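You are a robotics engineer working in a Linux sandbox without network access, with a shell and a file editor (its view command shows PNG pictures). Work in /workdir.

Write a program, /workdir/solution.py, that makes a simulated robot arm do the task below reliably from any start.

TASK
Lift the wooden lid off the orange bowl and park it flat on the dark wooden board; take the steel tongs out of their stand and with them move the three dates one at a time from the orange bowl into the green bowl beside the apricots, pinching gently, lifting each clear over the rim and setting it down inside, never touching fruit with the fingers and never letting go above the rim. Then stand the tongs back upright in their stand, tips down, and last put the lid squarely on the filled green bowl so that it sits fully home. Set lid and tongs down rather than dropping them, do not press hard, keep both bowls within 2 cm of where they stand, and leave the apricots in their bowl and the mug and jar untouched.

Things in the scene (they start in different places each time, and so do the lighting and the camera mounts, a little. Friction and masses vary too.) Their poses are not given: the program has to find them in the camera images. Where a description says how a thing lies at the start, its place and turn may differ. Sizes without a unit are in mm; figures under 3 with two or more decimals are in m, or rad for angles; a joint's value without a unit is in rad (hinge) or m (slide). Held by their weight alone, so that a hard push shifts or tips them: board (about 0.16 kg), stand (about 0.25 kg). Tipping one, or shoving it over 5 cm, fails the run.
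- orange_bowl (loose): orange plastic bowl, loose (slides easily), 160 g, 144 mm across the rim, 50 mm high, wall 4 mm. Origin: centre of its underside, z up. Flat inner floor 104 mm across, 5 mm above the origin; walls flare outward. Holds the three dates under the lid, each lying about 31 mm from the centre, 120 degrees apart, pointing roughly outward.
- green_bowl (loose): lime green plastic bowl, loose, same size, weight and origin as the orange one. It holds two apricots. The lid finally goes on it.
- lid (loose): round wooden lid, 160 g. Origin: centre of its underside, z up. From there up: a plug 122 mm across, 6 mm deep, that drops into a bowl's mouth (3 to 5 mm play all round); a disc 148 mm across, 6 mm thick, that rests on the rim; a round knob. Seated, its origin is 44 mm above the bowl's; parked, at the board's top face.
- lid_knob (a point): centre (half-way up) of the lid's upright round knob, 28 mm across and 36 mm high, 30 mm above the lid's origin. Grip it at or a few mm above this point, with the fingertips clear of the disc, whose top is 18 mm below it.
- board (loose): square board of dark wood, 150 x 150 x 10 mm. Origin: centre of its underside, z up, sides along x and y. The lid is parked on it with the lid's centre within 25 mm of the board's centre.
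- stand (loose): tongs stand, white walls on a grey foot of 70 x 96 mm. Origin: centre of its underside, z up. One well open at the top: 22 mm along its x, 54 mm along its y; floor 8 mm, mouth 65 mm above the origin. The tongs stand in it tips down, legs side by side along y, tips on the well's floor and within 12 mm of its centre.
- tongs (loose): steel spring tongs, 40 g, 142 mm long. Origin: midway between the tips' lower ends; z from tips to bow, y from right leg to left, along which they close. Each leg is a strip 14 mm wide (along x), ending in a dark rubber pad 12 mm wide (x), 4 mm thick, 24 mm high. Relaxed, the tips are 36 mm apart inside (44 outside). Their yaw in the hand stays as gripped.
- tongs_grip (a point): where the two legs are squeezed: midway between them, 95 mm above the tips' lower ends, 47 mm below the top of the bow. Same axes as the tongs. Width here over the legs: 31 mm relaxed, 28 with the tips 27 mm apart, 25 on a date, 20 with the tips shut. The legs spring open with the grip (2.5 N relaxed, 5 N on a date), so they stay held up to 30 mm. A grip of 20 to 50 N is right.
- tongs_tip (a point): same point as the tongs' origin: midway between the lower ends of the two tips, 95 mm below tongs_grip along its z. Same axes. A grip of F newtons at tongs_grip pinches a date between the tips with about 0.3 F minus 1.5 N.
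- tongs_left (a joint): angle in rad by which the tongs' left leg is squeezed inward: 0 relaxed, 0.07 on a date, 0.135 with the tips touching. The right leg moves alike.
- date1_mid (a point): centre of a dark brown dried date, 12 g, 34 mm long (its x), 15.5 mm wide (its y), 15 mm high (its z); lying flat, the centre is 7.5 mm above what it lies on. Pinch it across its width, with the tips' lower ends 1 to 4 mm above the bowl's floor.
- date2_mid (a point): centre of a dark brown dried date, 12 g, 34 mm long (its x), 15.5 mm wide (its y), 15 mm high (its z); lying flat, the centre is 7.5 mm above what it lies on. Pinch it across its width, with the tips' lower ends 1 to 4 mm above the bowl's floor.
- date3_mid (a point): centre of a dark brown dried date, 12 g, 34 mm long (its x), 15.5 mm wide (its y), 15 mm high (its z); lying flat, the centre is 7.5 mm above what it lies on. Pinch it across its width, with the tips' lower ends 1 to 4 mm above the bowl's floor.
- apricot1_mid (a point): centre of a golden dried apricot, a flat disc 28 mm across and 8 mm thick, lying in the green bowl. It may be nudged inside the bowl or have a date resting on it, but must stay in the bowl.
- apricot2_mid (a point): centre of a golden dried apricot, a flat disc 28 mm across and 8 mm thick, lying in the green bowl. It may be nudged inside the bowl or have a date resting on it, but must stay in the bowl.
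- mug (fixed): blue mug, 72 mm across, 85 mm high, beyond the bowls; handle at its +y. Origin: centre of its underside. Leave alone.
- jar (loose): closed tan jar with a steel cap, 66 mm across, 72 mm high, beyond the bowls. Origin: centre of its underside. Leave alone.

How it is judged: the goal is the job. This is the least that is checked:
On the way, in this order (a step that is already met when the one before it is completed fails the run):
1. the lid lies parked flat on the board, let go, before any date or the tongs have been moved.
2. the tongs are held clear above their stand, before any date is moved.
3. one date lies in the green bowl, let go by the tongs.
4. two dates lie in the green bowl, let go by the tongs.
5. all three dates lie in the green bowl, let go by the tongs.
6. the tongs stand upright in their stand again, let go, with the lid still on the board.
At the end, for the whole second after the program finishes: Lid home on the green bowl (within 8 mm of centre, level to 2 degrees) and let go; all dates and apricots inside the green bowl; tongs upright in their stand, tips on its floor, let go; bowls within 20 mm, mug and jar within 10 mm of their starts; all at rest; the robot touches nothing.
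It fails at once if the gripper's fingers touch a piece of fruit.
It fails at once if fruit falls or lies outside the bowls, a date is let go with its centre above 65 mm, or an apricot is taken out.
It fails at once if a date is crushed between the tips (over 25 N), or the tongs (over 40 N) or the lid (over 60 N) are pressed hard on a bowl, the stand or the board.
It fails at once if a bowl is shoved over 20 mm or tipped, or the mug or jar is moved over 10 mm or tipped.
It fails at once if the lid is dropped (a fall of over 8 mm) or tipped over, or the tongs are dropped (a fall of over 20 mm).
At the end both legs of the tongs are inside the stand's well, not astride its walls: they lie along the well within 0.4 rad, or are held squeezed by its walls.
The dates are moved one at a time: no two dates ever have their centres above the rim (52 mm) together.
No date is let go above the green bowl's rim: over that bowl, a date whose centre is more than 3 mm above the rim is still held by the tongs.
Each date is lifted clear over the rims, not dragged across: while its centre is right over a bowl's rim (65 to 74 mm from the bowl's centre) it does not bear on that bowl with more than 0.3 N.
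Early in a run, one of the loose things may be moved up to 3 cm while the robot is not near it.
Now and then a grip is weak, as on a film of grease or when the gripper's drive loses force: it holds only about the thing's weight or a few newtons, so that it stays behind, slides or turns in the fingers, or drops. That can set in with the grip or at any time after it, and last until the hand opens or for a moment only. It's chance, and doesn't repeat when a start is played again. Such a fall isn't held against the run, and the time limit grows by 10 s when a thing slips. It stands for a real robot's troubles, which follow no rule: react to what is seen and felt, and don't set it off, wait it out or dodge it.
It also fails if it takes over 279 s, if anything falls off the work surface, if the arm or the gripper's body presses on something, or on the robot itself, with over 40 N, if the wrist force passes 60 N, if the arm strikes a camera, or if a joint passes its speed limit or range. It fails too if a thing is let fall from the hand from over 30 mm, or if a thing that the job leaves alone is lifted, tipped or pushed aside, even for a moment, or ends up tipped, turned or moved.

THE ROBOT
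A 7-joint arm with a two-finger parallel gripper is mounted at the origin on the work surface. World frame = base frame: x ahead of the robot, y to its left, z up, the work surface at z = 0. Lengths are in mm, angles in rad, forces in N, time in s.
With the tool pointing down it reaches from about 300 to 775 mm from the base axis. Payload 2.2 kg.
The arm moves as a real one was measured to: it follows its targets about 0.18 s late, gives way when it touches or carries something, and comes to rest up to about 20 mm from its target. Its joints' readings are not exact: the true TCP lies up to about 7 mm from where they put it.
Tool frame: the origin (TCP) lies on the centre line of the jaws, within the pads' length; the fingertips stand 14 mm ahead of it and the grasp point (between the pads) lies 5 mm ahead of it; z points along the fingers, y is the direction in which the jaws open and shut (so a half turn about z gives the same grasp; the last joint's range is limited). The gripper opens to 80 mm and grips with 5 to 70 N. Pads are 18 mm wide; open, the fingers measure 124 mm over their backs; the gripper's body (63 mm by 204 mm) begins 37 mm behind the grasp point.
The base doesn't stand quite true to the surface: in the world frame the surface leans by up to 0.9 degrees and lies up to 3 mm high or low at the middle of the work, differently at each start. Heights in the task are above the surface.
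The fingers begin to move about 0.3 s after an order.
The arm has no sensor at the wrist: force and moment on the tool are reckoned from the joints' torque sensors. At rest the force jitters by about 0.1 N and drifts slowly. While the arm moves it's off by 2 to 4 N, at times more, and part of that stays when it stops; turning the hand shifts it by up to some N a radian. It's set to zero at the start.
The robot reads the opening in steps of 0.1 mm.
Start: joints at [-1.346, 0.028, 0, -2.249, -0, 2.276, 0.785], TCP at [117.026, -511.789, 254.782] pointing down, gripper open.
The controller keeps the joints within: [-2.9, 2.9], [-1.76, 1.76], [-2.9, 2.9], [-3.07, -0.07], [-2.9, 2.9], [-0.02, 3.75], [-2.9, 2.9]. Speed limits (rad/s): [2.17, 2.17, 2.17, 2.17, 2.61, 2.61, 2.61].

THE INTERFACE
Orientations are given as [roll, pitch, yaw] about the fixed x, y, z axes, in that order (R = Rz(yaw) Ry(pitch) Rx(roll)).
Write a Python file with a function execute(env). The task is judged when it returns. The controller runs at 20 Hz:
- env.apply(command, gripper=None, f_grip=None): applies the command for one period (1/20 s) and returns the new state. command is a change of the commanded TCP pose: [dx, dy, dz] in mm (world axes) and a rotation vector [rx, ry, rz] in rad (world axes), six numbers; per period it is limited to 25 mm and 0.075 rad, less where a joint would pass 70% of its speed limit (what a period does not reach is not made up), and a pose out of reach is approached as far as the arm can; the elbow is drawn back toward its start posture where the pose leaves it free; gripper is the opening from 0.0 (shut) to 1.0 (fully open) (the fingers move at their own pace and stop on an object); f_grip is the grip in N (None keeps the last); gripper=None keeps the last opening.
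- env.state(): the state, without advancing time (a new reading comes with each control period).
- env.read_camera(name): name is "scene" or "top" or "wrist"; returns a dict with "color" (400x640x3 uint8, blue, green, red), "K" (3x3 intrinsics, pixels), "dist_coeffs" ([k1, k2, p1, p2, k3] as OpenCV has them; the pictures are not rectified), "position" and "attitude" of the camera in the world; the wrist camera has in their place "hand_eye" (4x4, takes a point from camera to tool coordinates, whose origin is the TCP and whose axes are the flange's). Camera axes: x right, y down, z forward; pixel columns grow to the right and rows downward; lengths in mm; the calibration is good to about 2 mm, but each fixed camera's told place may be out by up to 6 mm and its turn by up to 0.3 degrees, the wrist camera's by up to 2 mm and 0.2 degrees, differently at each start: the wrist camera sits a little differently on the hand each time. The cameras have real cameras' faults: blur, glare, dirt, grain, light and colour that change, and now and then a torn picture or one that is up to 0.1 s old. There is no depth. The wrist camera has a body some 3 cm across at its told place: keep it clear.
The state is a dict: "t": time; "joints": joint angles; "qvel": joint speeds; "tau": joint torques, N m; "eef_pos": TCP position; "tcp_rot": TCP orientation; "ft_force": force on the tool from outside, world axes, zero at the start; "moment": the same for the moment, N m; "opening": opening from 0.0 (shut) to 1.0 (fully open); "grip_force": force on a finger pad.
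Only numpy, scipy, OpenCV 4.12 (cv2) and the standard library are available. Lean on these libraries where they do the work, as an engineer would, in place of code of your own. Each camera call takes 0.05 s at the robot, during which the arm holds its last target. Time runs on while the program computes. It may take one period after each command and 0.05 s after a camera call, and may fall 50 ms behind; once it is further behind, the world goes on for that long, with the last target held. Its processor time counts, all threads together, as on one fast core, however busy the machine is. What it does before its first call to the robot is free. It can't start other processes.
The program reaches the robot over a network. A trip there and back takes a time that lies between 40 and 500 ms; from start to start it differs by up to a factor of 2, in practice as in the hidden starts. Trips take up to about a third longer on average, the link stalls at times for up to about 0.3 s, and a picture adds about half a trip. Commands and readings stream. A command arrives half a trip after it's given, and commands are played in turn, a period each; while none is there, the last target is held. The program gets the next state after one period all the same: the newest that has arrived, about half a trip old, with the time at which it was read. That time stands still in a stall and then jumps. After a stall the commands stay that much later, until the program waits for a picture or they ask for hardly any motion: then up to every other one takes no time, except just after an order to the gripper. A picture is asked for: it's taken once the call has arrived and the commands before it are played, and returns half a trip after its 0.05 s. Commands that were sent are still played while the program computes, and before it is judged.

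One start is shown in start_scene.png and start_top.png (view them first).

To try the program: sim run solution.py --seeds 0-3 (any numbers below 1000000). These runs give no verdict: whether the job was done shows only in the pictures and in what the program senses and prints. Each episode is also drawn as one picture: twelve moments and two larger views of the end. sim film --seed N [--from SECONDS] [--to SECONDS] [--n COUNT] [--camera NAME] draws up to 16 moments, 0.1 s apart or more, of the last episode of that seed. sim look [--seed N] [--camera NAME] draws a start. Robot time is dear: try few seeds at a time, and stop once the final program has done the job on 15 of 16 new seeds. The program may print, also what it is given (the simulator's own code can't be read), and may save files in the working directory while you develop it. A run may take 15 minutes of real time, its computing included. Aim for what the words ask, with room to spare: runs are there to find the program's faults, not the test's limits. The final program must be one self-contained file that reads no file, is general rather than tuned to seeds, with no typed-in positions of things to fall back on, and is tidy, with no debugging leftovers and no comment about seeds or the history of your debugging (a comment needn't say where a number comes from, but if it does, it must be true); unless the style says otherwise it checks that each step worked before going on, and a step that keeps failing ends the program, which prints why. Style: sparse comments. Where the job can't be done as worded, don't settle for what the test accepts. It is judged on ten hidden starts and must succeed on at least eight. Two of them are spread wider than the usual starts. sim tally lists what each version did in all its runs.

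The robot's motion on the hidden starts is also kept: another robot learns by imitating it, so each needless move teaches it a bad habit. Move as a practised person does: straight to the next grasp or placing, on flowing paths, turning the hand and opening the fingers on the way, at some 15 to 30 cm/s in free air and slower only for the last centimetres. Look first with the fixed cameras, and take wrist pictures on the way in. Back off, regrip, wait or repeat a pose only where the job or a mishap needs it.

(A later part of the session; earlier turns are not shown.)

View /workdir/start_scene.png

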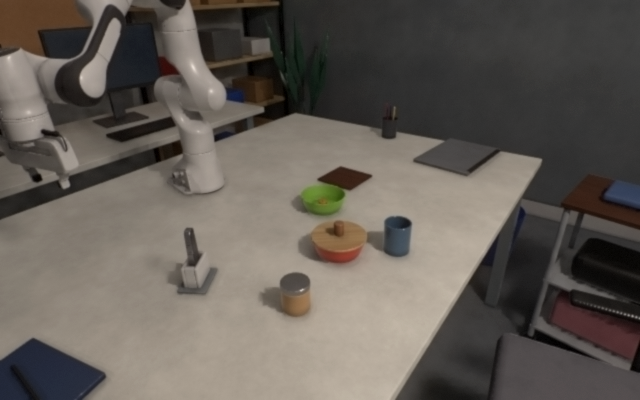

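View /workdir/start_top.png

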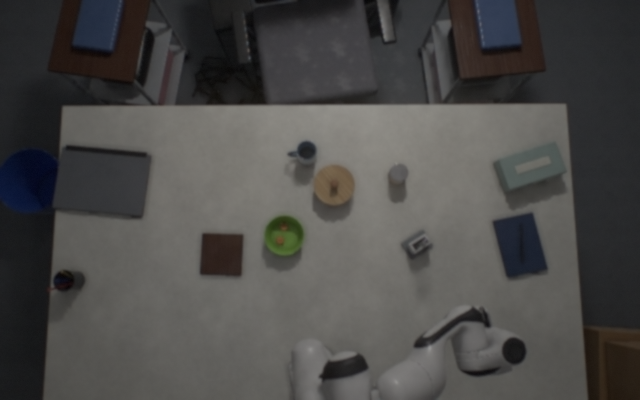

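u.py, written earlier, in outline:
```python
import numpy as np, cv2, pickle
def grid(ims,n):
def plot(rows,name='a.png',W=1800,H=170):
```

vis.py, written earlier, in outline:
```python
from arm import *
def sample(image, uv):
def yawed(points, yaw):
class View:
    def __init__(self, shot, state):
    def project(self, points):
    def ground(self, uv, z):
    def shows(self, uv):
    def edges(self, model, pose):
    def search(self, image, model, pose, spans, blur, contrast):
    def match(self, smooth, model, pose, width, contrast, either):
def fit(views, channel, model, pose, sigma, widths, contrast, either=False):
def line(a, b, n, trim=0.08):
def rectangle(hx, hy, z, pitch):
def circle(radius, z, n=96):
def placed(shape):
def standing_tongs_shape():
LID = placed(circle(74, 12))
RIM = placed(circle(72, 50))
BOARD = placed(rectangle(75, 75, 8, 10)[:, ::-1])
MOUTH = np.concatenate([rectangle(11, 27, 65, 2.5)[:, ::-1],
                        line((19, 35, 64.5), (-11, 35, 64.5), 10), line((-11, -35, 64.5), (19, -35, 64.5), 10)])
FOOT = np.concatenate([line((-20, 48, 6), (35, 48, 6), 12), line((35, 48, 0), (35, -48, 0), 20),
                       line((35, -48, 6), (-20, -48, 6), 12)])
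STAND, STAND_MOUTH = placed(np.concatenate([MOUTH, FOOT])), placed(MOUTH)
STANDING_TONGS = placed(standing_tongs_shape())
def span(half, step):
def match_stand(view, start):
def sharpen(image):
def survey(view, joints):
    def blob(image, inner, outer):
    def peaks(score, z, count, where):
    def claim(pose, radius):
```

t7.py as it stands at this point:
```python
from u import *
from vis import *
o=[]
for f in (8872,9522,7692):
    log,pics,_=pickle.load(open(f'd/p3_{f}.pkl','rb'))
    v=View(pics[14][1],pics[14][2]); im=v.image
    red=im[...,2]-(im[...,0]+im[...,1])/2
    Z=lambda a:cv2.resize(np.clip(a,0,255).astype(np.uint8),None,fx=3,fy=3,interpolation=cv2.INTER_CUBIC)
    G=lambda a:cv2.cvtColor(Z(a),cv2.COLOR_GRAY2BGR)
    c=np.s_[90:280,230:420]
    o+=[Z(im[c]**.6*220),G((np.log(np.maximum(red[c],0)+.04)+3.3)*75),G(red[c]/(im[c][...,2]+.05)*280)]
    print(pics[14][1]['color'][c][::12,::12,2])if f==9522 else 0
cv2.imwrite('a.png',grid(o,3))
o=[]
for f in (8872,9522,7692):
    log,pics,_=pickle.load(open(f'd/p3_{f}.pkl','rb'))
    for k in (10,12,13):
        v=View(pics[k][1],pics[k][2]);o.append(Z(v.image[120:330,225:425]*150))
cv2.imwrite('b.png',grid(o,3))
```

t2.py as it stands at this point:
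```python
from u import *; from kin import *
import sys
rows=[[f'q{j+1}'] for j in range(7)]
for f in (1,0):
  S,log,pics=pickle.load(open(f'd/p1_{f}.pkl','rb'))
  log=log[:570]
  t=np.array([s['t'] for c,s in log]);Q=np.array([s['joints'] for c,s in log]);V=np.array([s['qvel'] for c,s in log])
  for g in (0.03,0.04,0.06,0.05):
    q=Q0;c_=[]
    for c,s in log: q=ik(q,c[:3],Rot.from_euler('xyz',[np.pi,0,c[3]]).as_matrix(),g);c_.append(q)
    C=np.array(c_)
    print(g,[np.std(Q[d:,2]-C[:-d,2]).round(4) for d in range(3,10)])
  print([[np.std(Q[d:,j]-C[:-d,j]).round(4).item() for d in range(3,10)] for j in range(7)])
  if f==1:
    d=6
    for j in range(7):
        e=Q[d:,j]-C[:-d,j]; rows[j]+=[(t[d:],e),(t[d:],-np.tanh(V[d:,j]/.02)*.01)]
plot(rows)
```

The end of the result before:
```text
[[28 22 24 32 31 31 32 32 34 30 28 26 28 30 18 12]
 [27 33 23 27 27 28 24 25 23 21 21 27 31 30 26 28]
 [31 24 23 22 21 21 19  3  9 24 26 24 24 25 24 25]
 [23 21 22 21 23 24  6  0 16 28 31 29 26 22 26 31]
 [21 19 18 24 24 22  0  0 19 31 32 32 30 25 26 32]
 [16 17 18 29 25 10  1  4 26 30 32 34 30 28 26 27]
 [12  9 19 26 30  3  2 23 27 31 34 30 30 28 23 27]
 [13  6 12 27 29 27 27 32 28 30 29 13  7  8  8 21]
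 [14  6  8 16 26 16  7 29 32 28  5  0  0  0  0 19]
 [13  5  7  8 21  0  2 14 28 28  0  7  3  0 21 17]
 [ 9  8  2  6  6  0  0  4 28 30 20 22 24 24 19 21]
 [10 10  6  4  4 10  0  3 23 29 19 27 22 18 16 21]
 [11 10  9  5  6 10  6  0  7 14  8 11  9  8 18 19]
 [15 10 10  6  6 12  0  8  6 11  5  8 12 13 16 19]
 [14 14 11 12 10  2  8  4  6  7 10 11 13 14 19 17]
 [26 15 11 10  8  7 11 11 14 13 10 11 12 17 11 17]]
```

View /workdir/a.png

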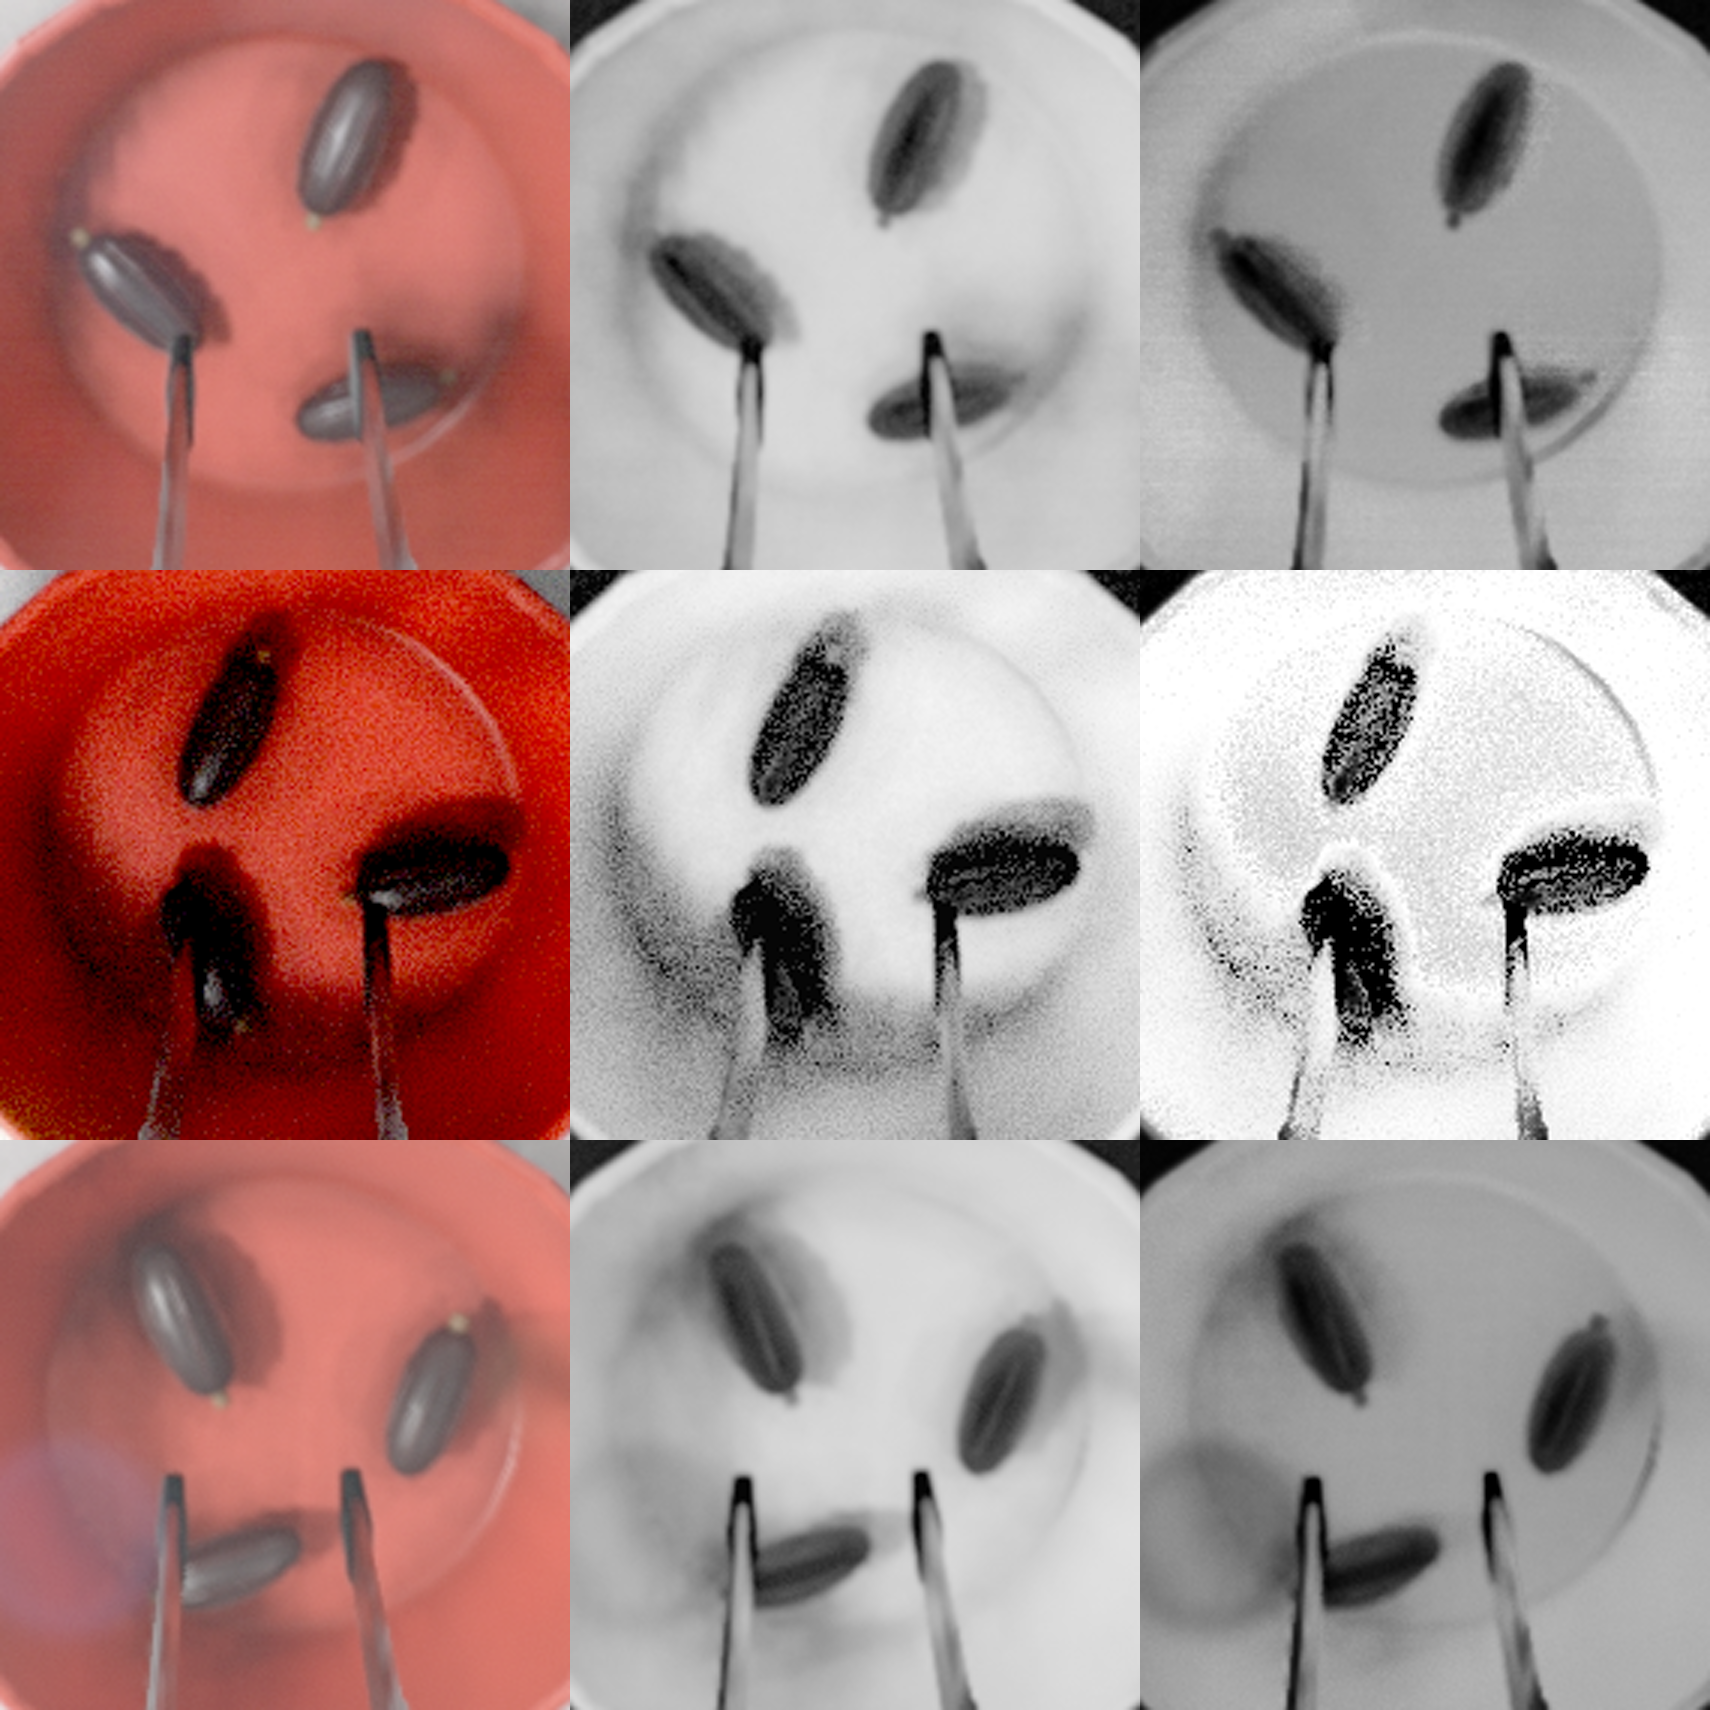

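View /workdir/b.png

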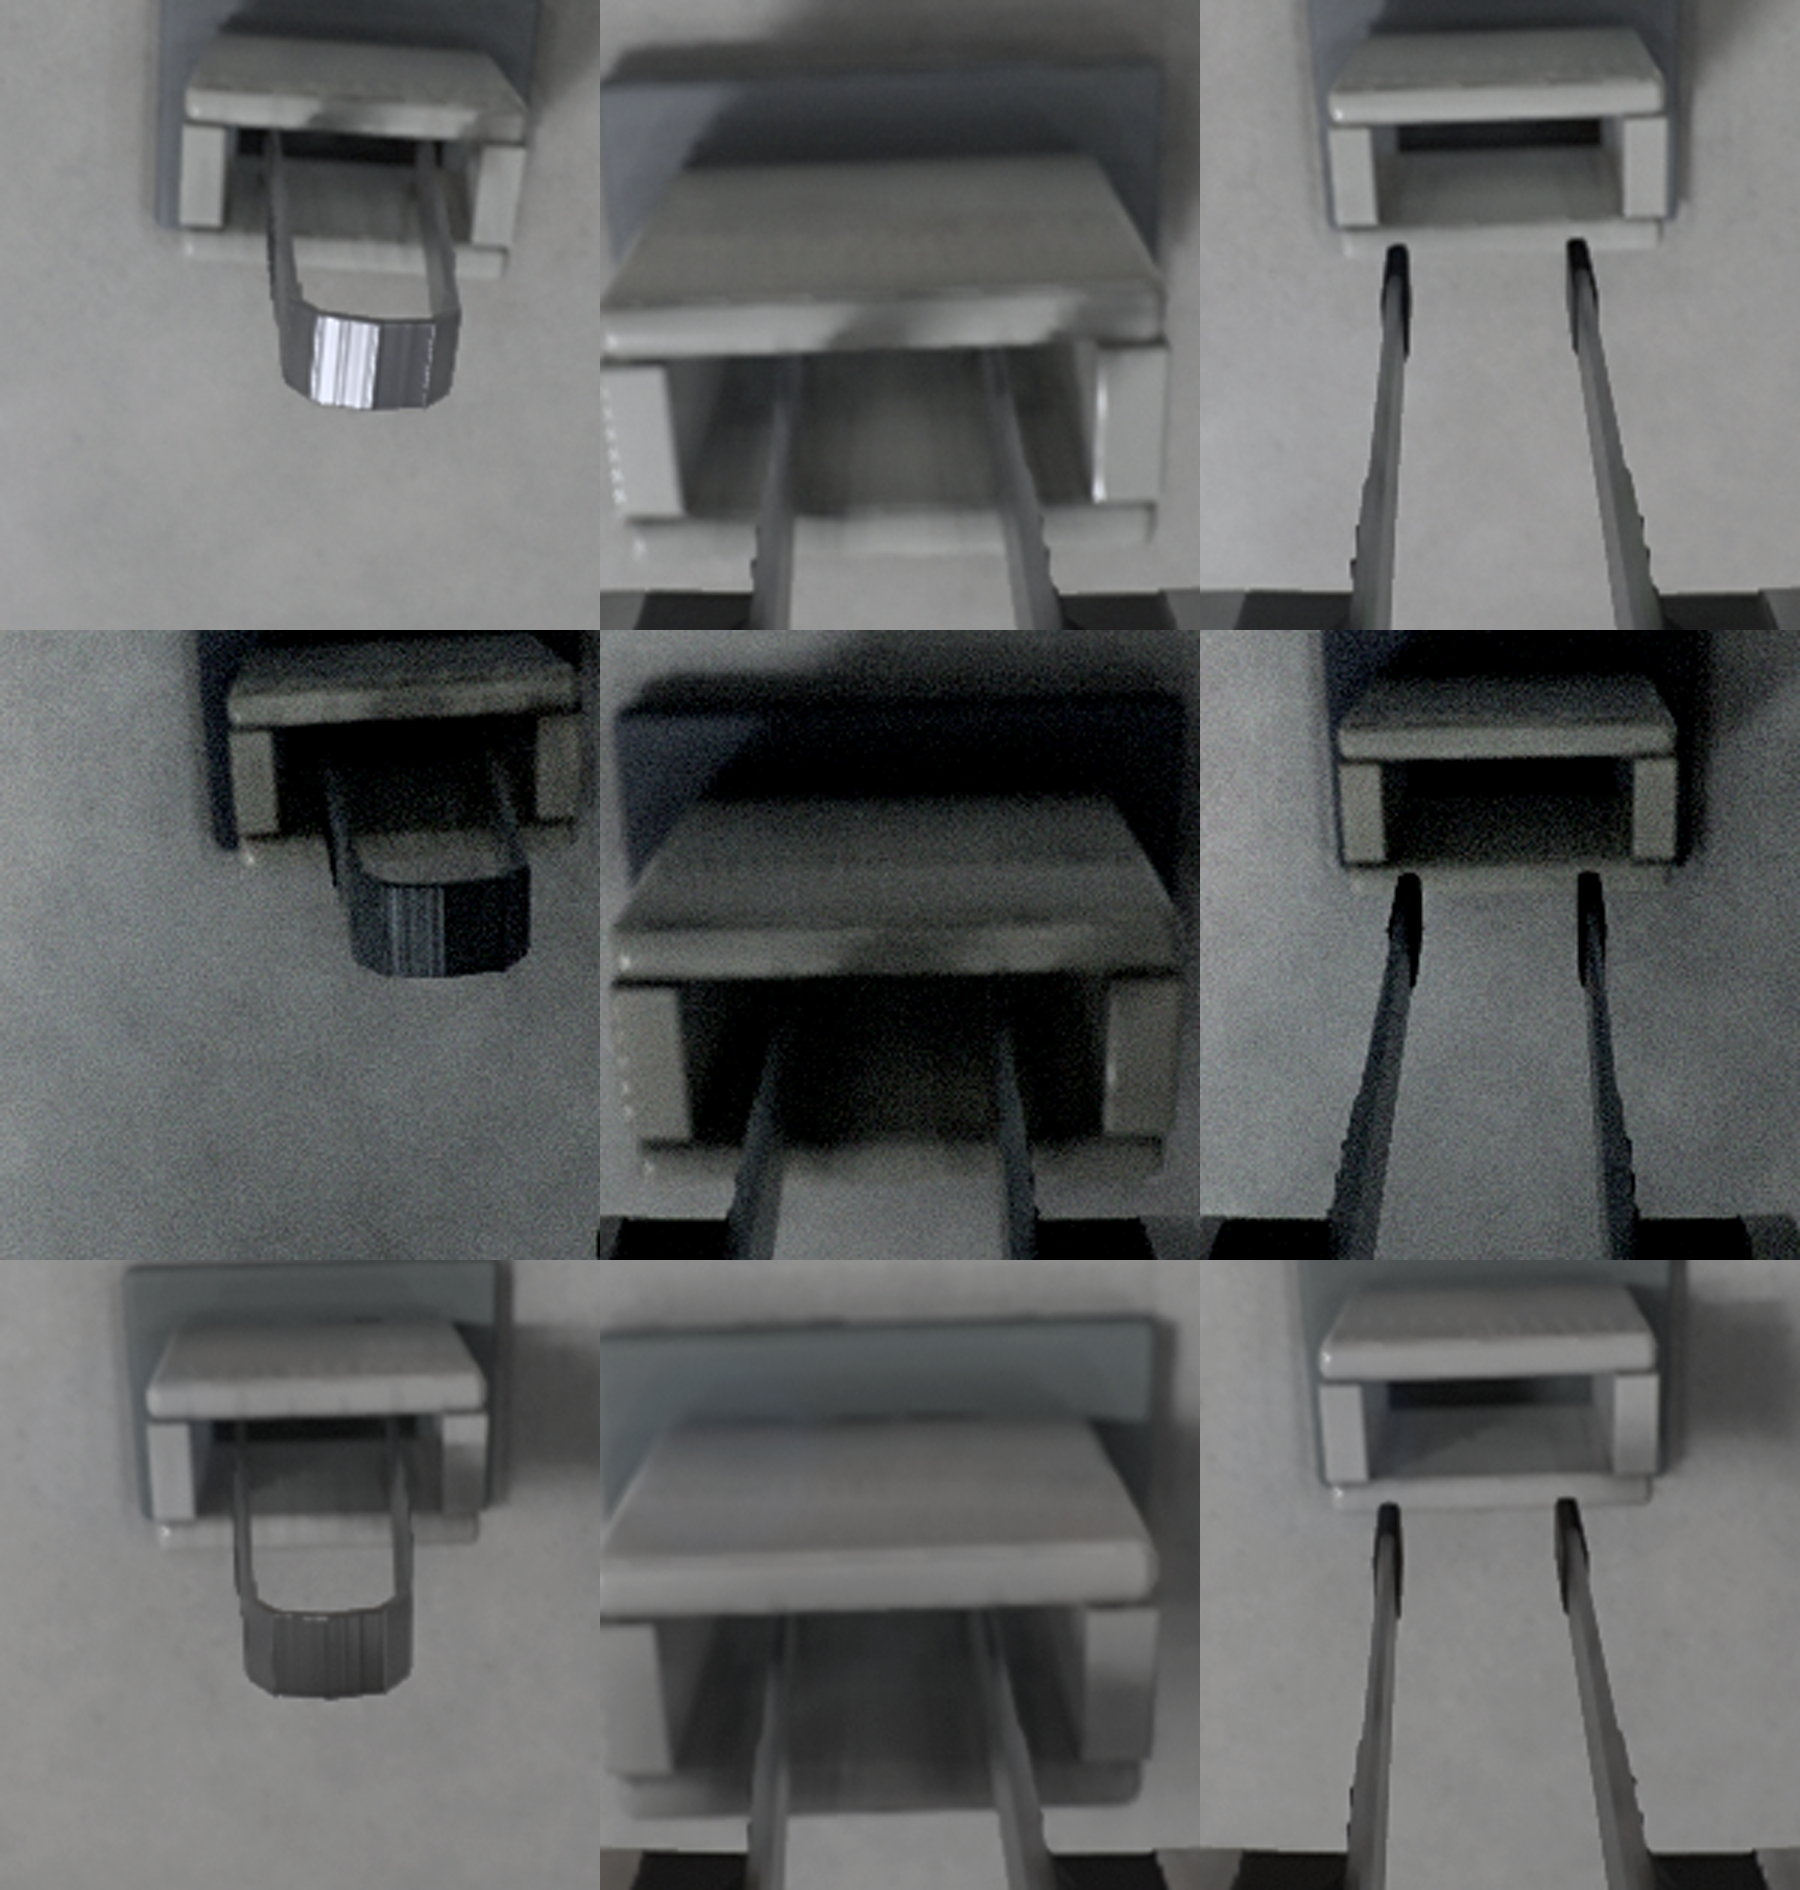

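```bash
cd /workdir; cat > t8.py <<'E'
from u import *
from vis import *
np.set_printoptions(precision=2,suppress=True,linewidth=150)
def mouth(p):
    x,y,z,yaw,yi,yo,xw,xo=p
    S=np.concatenate([line((xw,27,65),(xw,-27,65),20),line((-xw,-27,65),(-xw,27,65),20),line((-11,yi,65),(11,yi,65),10),line((11,-yi,65),(-11,-yi,65),10),line((11,yo,65),(-11,yo,65),10),line((-11,-yo,65),(11,-yo,65),10)])
    return yawed(S,yaw)+p[:3]
o=[]
def held(v):
    def m(p):
        x,y,z,s=p;out=[]
        for g in (1,-1):
            def P(px,off,h): return [px+x*(1-h/105),y*(1-h/105)+g*(s+2+off+(12-s-2)*h/135),z-h]
            L=[line(P(6,-2,0),P(6,2,0),3,.2),line(P(6,2,0),P(6,2,24),5),line(P(-6,-2,24),P(-6,-2,0),5),line(P(7,1,35),P(7,1,72),6),line(P(-7,-1,66),P(-7,-1,30),6)]
            L=np.concatenate(L);out.append(L if g<0 else L[:,::-1])
        return np.concatenate(out)[:,::-1]@v.tool.T+v.tcp
    return m
o2=[]
for f,z,q in ((8872,2.86,(520.6,-195.4,-.46)),(9522,2.97,(545,-420,-.07)),(7692,3.57,(513.5,235.3,-.1))):
    log,pics,_=pickle.load(open(f'd/p3_{f}.pkl','rb'))
    for k in (10,11,12,13,25,26):
        v=View(pics[k][1],pics[k][2]);p=np.array([q[0]-2,q[1],z,q[2],27.5,35.5,11,19])
        sc,p=v.search(v.shade,mouth,p,{0:span(6,.7),1:span(6,.7),3:[0]},1.5,.3)
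        sc,p=fit([v],'grey',mouth,p,[5,5,.001,.1,2,2,2,1],(4,3,3),.1);print(f,k,v.tcp[2].round(),round(sc,2),p)
        if k in(10,12):o.append(draw(v,[(mouth,p)],(130,330,210,440),3))
        if k in(10,26):
            sc,t=v.search(v.shade,STANDING_TONGS,p[:4]+[0,0,8,0],{0:span(12,1),1:span(9,1),3:span(.21,.07)},1.5,.3);print('   tongs',fit([v],'grey',STANDING_TONGS,t,[10,10,.01,.2],(5,3,3),.15))
    for k in range(13,26):
        v=View(pics[k][1],pics[k][2]);m=held(v);v.val=np.log(v.image.max(2)+.1);v.opening+=0
        sc,p=v.search(v.val,m,np.array([0,0,112,10.]),{0:span(8,.7),1:span(4,.5),3:span(10,.5)},1.2,.4)
        s2,p=fit([v],'val',m,p,[5,5,.01,5],(3,3),.3);print('  held',k,round(v.opening,1),round(sc,2),round(s2,2),p)
        if k in (13,14):o2.append(draw(v,[(m,p)],(180,320,260,390),4))
cv2.imwrite('a.png',grid(o,2));cv2.imwrite('b.png',grid(o2,3))
E
python3 t8.py
```

View /workdir/b.png

```text
8872 10 228.0 0.96 [ 518.06 -194.58    2.86   -0.46   27.21   36.14   12.15   19.  ]
   tongs (np.float32(0.73732203), array([ 517.34, -194.39,   10.86,   -0.47]))
8872 11 136.0 0.97 [ 518.75 -191.45    2.86   -0.46   27.46   36.06   12.43   19.  ]
8872 12 123.0 0.95 [ 518.77 -191.23    2.86   -0.46   27.52   36.11   12.47   19.  ]
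8872 13 233.0 1.0 [ 518.35 -194.03    2.86   -0.46   27.25   36.36   12.09   19.  ]
8872 25 197.0 0.97 [ 518.28 -193.24    2.86   -0.46   27.23   36.09   12.26   19.  ]
8872 26 234.0 0.98 [ 518.57 -194.55    2.86   -0.46   27.23   36.43   12.2    19.  ]
   tongs (np.float32(0.6785714), array([ 520.04, -191.72,   10.86,   -0.5 ]))
  held 13 28.6 0.8 0.94 [ -2.62  -1.61 112.    13.34]
  held 14 28.6 0.49 0.71 [ -2.41  -1.64 112.    13.21]
  held 15 29.5 0.5 0.74 [ -2.36  -1.44 112.    15.36]
  held 16 28.2 0.51 0.67 [ -2.08  -1.21 112.    12.56]
  held 17 27.1 0.55 0.74 [ -2.09  -1.12 112.    10.5 ]
  held 18 26.2 0.59 0.73 [ -2.47  -1.31 112.     8.35]
  held 19 25.2 0.64 0.73 [ -2.68  -1.73 112.     6.01]
  held 20 22.7 0.7 0.7 [ -2.8   -2.   112.    -0.05]
  held 21 22.5 0.7 0.7 [ -2.84  -1.88 112.    -0.05]
  held 22 22.1 0.71 0.7 [ -2.84  -1.77 112.    -0.08]
  held 23 28.6 0.51 0.66 [ -2.07  -1.34 112.    13.44]
  held 24 28.6 0.44 0.53 [ -2.88  -1.7  112.    13.32]
  held 25 27.1 0.72 0.92 [ -2.41  -1.27 112.    10.49]
9522 10 226.0 0.96 [ 542.13 -420.34    2.97   -0.07   27.5    36.22   12.62   19.  ]
   tongs (np.float32(0.74025863), array([ 543.13, -419.  ,   10.97,   -0.08]))
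9522 11 136.0 0.66 [ 544.68 -417.06    2.97   -0.07   27.49   36.18   11.59   19.  ]
9522 12 123.0 0.69 [ 544.76 -416.99    2.97   -0.07   27.47   36.     11.61   19.  ]
9522 13 233.0 0.96 [ 542.71 -419.7     2.97   -0.07   27.33   36.23   12.46   19.  ]
9522 25 198.0 0.83 [ 542.6  -417.89    2.97   -0.07   27.29   36.46   12.7    19.  ]
9522 26 234.0 0.99 [ 542.79 -419.75    2.97   -0.07   27.48   36.28   12.65   19.  ]
   tongs (np.float32(0.725467), array([ 545.38, -413.5 ,   10.97,   -0.11]))
  held 13 28.6 0.85 0.86 [ -2.43  -0.12 112.    13.76]
  held 14 28.6 0.43 0.63 [ -2.21  -3.1  112.    16.49]
  held 15 29.5 0.44 0.62 [ -1.47  -0.19 112.    15.5 ]
  held 16 28.2 0.45 0.68 [ -2.4   -0.32 112.    12.7 ]
  held 17 27.1 0.43 0.6 [  2.78  -2.89 112.    13.15]
  held 18 26.2 0.4 0.49 [ -2.58   2.27 112.     6.09]
  held 19 25.2 0.42 0.48 [ -2.56   1.28 112.     4.93]
  held 20 22.8 0.56 0.66 [ -2.73   0.48 112.    -0.08]
  held 21 22.5 0.55 0.64 [ -2.71   0.39 112.    -0.08]
  held 22 22.1 0.55 0.63 [ -2.71   0.2  112.    -0.11]
  held 23 28.6 0.42 0.62 [ -2.16  -0.14 112.    13.61]
  held 24 28.6 0.63 0.7 [ -2.59  -0.26 112.    13.99]
  held 25 27.1 0.65 0.81 [ -2.16  -0.3  112.    10.88]
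7692 10 228.0 0.99 [511.69 235.47   3.57  -0.1   27.02  35.98  11.38  19.  ]
   tongs (np.float32(0.76785713), array([509.85, 235.48,  11.57,  -0.1 ]))
7692 11 135.0 0.75 [512.   238.54   3.57  -0.1   27.35  36.24  11.29  19.  ]
7692 12 123.0 0.64 [511.95 238.76   3.57  -0.1   27.37  36.18  11.32  19.  ]
7692 13 233.0 1.0 [513.24 236.06   3.57  -0.09  27.18  36.29  11.39  19.  ]
7692 25 198.0 0.94 [512.63 236.59   3.57  -0.1   27.12  35.93  11.37  19.  ]
7692 26 235.0 0.98 [513.66 236.21   3.57  -0.1   27.29  36.32  11.4   19.  ]
   tongs (np.float32(0.76785713), array([512.8 , 235.05,  11.57,  -0.1 ]))
  held 13 28.6 0.79 0.88 [ -2.47  -3.45 112.    13.18]
  held 14 28.6 0.47 0.58 [ -2.45  -3.51 112.    13.17]
  held 15 29.5 0.53 0.63 [ -2.45  -3.52 112.    15.07]
  held 16 28.2 0.49 0.56 [ -2.47  -3.57 112.    12.13]
  held 17 27.1 0.47 0.53 [ -2.52  -3.61 112.    10.  ]
  held 18 26.1 0.45 0.51 [ -2.46  -3.81 112.     7.82]
  held 19 25.2 0.46 0.51 [ -2.37  -4.16 112.     5.56]
  held 20 22.7 0.38 0.54 [ -2.6   -5.04 112.    -0.27]
  held 21 22.4 0.4 0.54 [ -2.61  -4.84 112.    -0.34]
  held 22 22.1 0.45 0.54 [ -2.59  -4.56 112.    -0.34]
  held 23 28.6 0.49 0.56 [ -2.44  -3.51 112.    13.17]
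  held 24 28.6 0.52 0.57 [ -2.48  -3.6  112.    13.05]
  held 25 27.1 0.68 0.85 [ -2.4   -3.59 112.    10.09]
```

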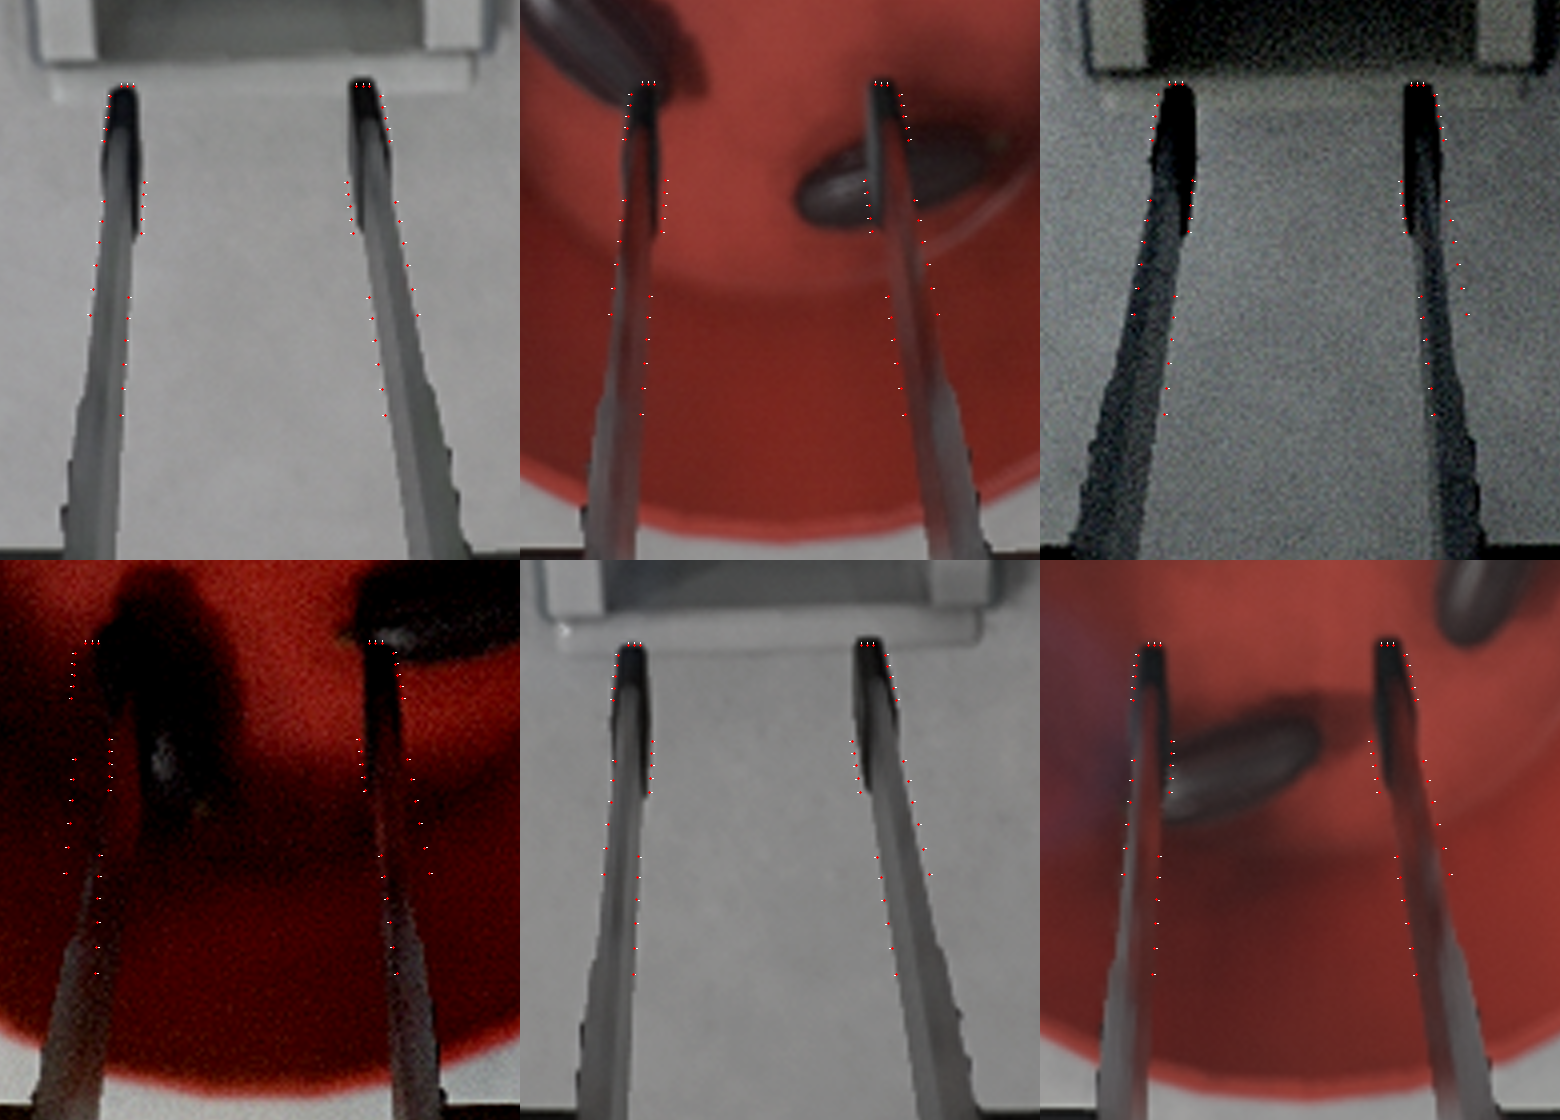

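```bash
cd /workdir; cat > t9.py <<'E'
from u import *
from vis import *
from scipy.optimize import least_squares
np.set_printoptions(precision=3,suppress=True,linewidth=150)
M=placed(np.concatenate([line((11.8,27,65),(11.8,-27,65),20),line((-11.8,-27,65),(-11.8,27,65),20),line((-11,27.3,65),(11,27.3,65),10),line((11,-27.3,65),(-11,-27.3,65),10),line((11,36.2,65),(-11,36.2,65),10),line((-11,-36.2,65),(11,-36.2,65),10)]))
runs=[]
def ob(c,s,ch,m,p,h):
    v=View(c,s);v.red=v.image[...,2]-(v.image[...,0]+v.image[...,1])/2
    _,p=v.search(getattr(v,ch if ch!='grey' else 'shade'),m,np.array(p,float),{0:span(15,1.),1:span(15,1.),2:[-4,0,4]},2,.25)
    sc,p=fit([v],ch,m,p,[10,10,10,.1][:len(p)],(8,4,3),.1)
    return s['joints'],v.tool.T@(p[:3]+[0,0,h]-v.tcp),p,sc
for f,q,l,b in ((8872,(518.6,-193.4,3,-.46),(354,353,50),(612,70,16)),(9522,(543,-419,3,-.07),(608,-60,45),(533,359,12)),(7692,(512.5,236.3,3,-.1),(564,-206,43),(668,194,14))):
    log,pics,_=pickle.load(open(f'd/p3_{f}.pkl','rb'));P_=lambda k:pics[k][1:3]
    runs.append([[ob(*P_(k),'grey',M,q,65) for k in (10,11,12,13,25,26)],[ob(*P_(k),'red',LID,l,12) for k in (2,3)],[ob(*P_(k),'red',LID,b,12) for k in (8,9)]])
for f in (0,1):
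    S,log,pics=pickle.load(open(f'd/p1_{f}.pkl','rb'))
    runs.append([[ob(c,s,ch,m,np.r_[S[nm][0],z],h) for n,c,s,k in pics if n==nm] for nm,m,ch,z,h in (('lid',LID,'red',44,12),('green',RIM,'green',0,50))])
for r in runs:
    for g in r: print([o[2][:3].round(1).tolist() for o in g])
def res(x,rs,prior=.03):
    out=[x[:7]/prior*.3]
    for i,r in enumerate(rs):
        t=x[7+3*i:10+3*i];out.append(t*.3)
        for g in r:
            W=np.array([(lambda k:k[0]+k[1]@(o[1]+t))(kinematics(o[0]+x[:7])) for o in g]);out.append((W-W.mean(0)).ravel())
    return np.concatenate(out)
for rs in [[r] for r in runs]+[runs]:
    x0=np.zeros(7+3*len(rs));s=least_squares(res,x0,args=(rs,),loss='soft_l1',f_scale=.5);print(s.x[:7],s.x[7:].round(1),res(x0,rs).std(),s.fun.std())
E
python3 t9.py
```

```text
[[518.2, -194.6, 2.9], [519.3, -191.7, 2.9], [519.4, -191.6, 3.0], [518.7, -194.2, 4.0], [518.6, -193.4, 2.8], [519.1, -194.9, 4.5]]
[[354.0, 353.7, 50.7], [352.4, 352.8, 51.5]]
[[610.4, 74.1, 15.9], [612.6, 69.8, 16.0]]
[[543.1, -420.4, 4.0], [544.8, -417.1, 3.8], [544.7, -416.9, 3.2], [543.4, -419.7, 3.6], [543.7, -418.0, 3.6], [543.8, -419.8, 4.3]]
[[608.0, -60.5, 45.5], [606.1, -59.9, 44.7]]
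[[530.5, 361.7, 12.4], [533.4, 359.4, 12.2]]
[[510.8, 235.6, 1.1], [511.6, 238.6, 3.8], [511.6, 238.8, 3.8], [513.0, 236.1, 2.7], [511.8, 236.7, 1.7], [513.5, 236.2, 3.5]]
[[564.0, -205.8, 42.8], [562.3, -203.8, 41.9]]
[[665.6, 198.4, 15.4], [668.4, 194.0, 14.1]]
[[579.2, -38.1, 42.8], [579.1, -37.0, 43.3]]
[[521.6, -425.3, -2.5], [520.5, -427.3, -2.0], [521.5, -426.0, -1.5]]
[[562.5, -205.6, 42.2], [562.5, -204.8, 42.5]]
[[371.5, -295.3, -3.8], [371.6, -298.5, -3.5], [372.3, -297.3, -3.2]]
[-0.002 -0.011 -0.011 -0.004  0.019 -0.006 -0.03 ] [0.1 0.2 0.1] 0.8388774115303302 0.37643997168554794
[ 0.    -0.021 -0.003 -0.004  0.018 -0.006 -0.006] [-0.2 -0.1  0.1] 0.7703151724194377 0.2850943766345359
[-0.007  0.006  0.01   0.015  0.02  -0.012  0.005] [ 0.  -0.1  0.1] 0.9834900762785709 0.5884424696372419
[ 0.     0.016 -0.007  0.011  0.017 -0.004  0.   ] [ 1.   0.8 -0. ] 0.40230155829742675 0.14533863709442837
[ 0.     0.015 -0.005  0.008  0.016 -0.006  0.001] [ 2.2 -0.1 -0. ] 0.4830870524369867 0.14597329615306398
[-0.007 -0.005  0.     0.     0.02  -0.007 -0.012] [ 0.3  0.3  0.1 -0.2 -0.1  0.1  0.  -0.1  0.1  1.6  0.9  0.1  2.5  0.1 -0. ] 0.8410867859123896 0.44335648337493533
```

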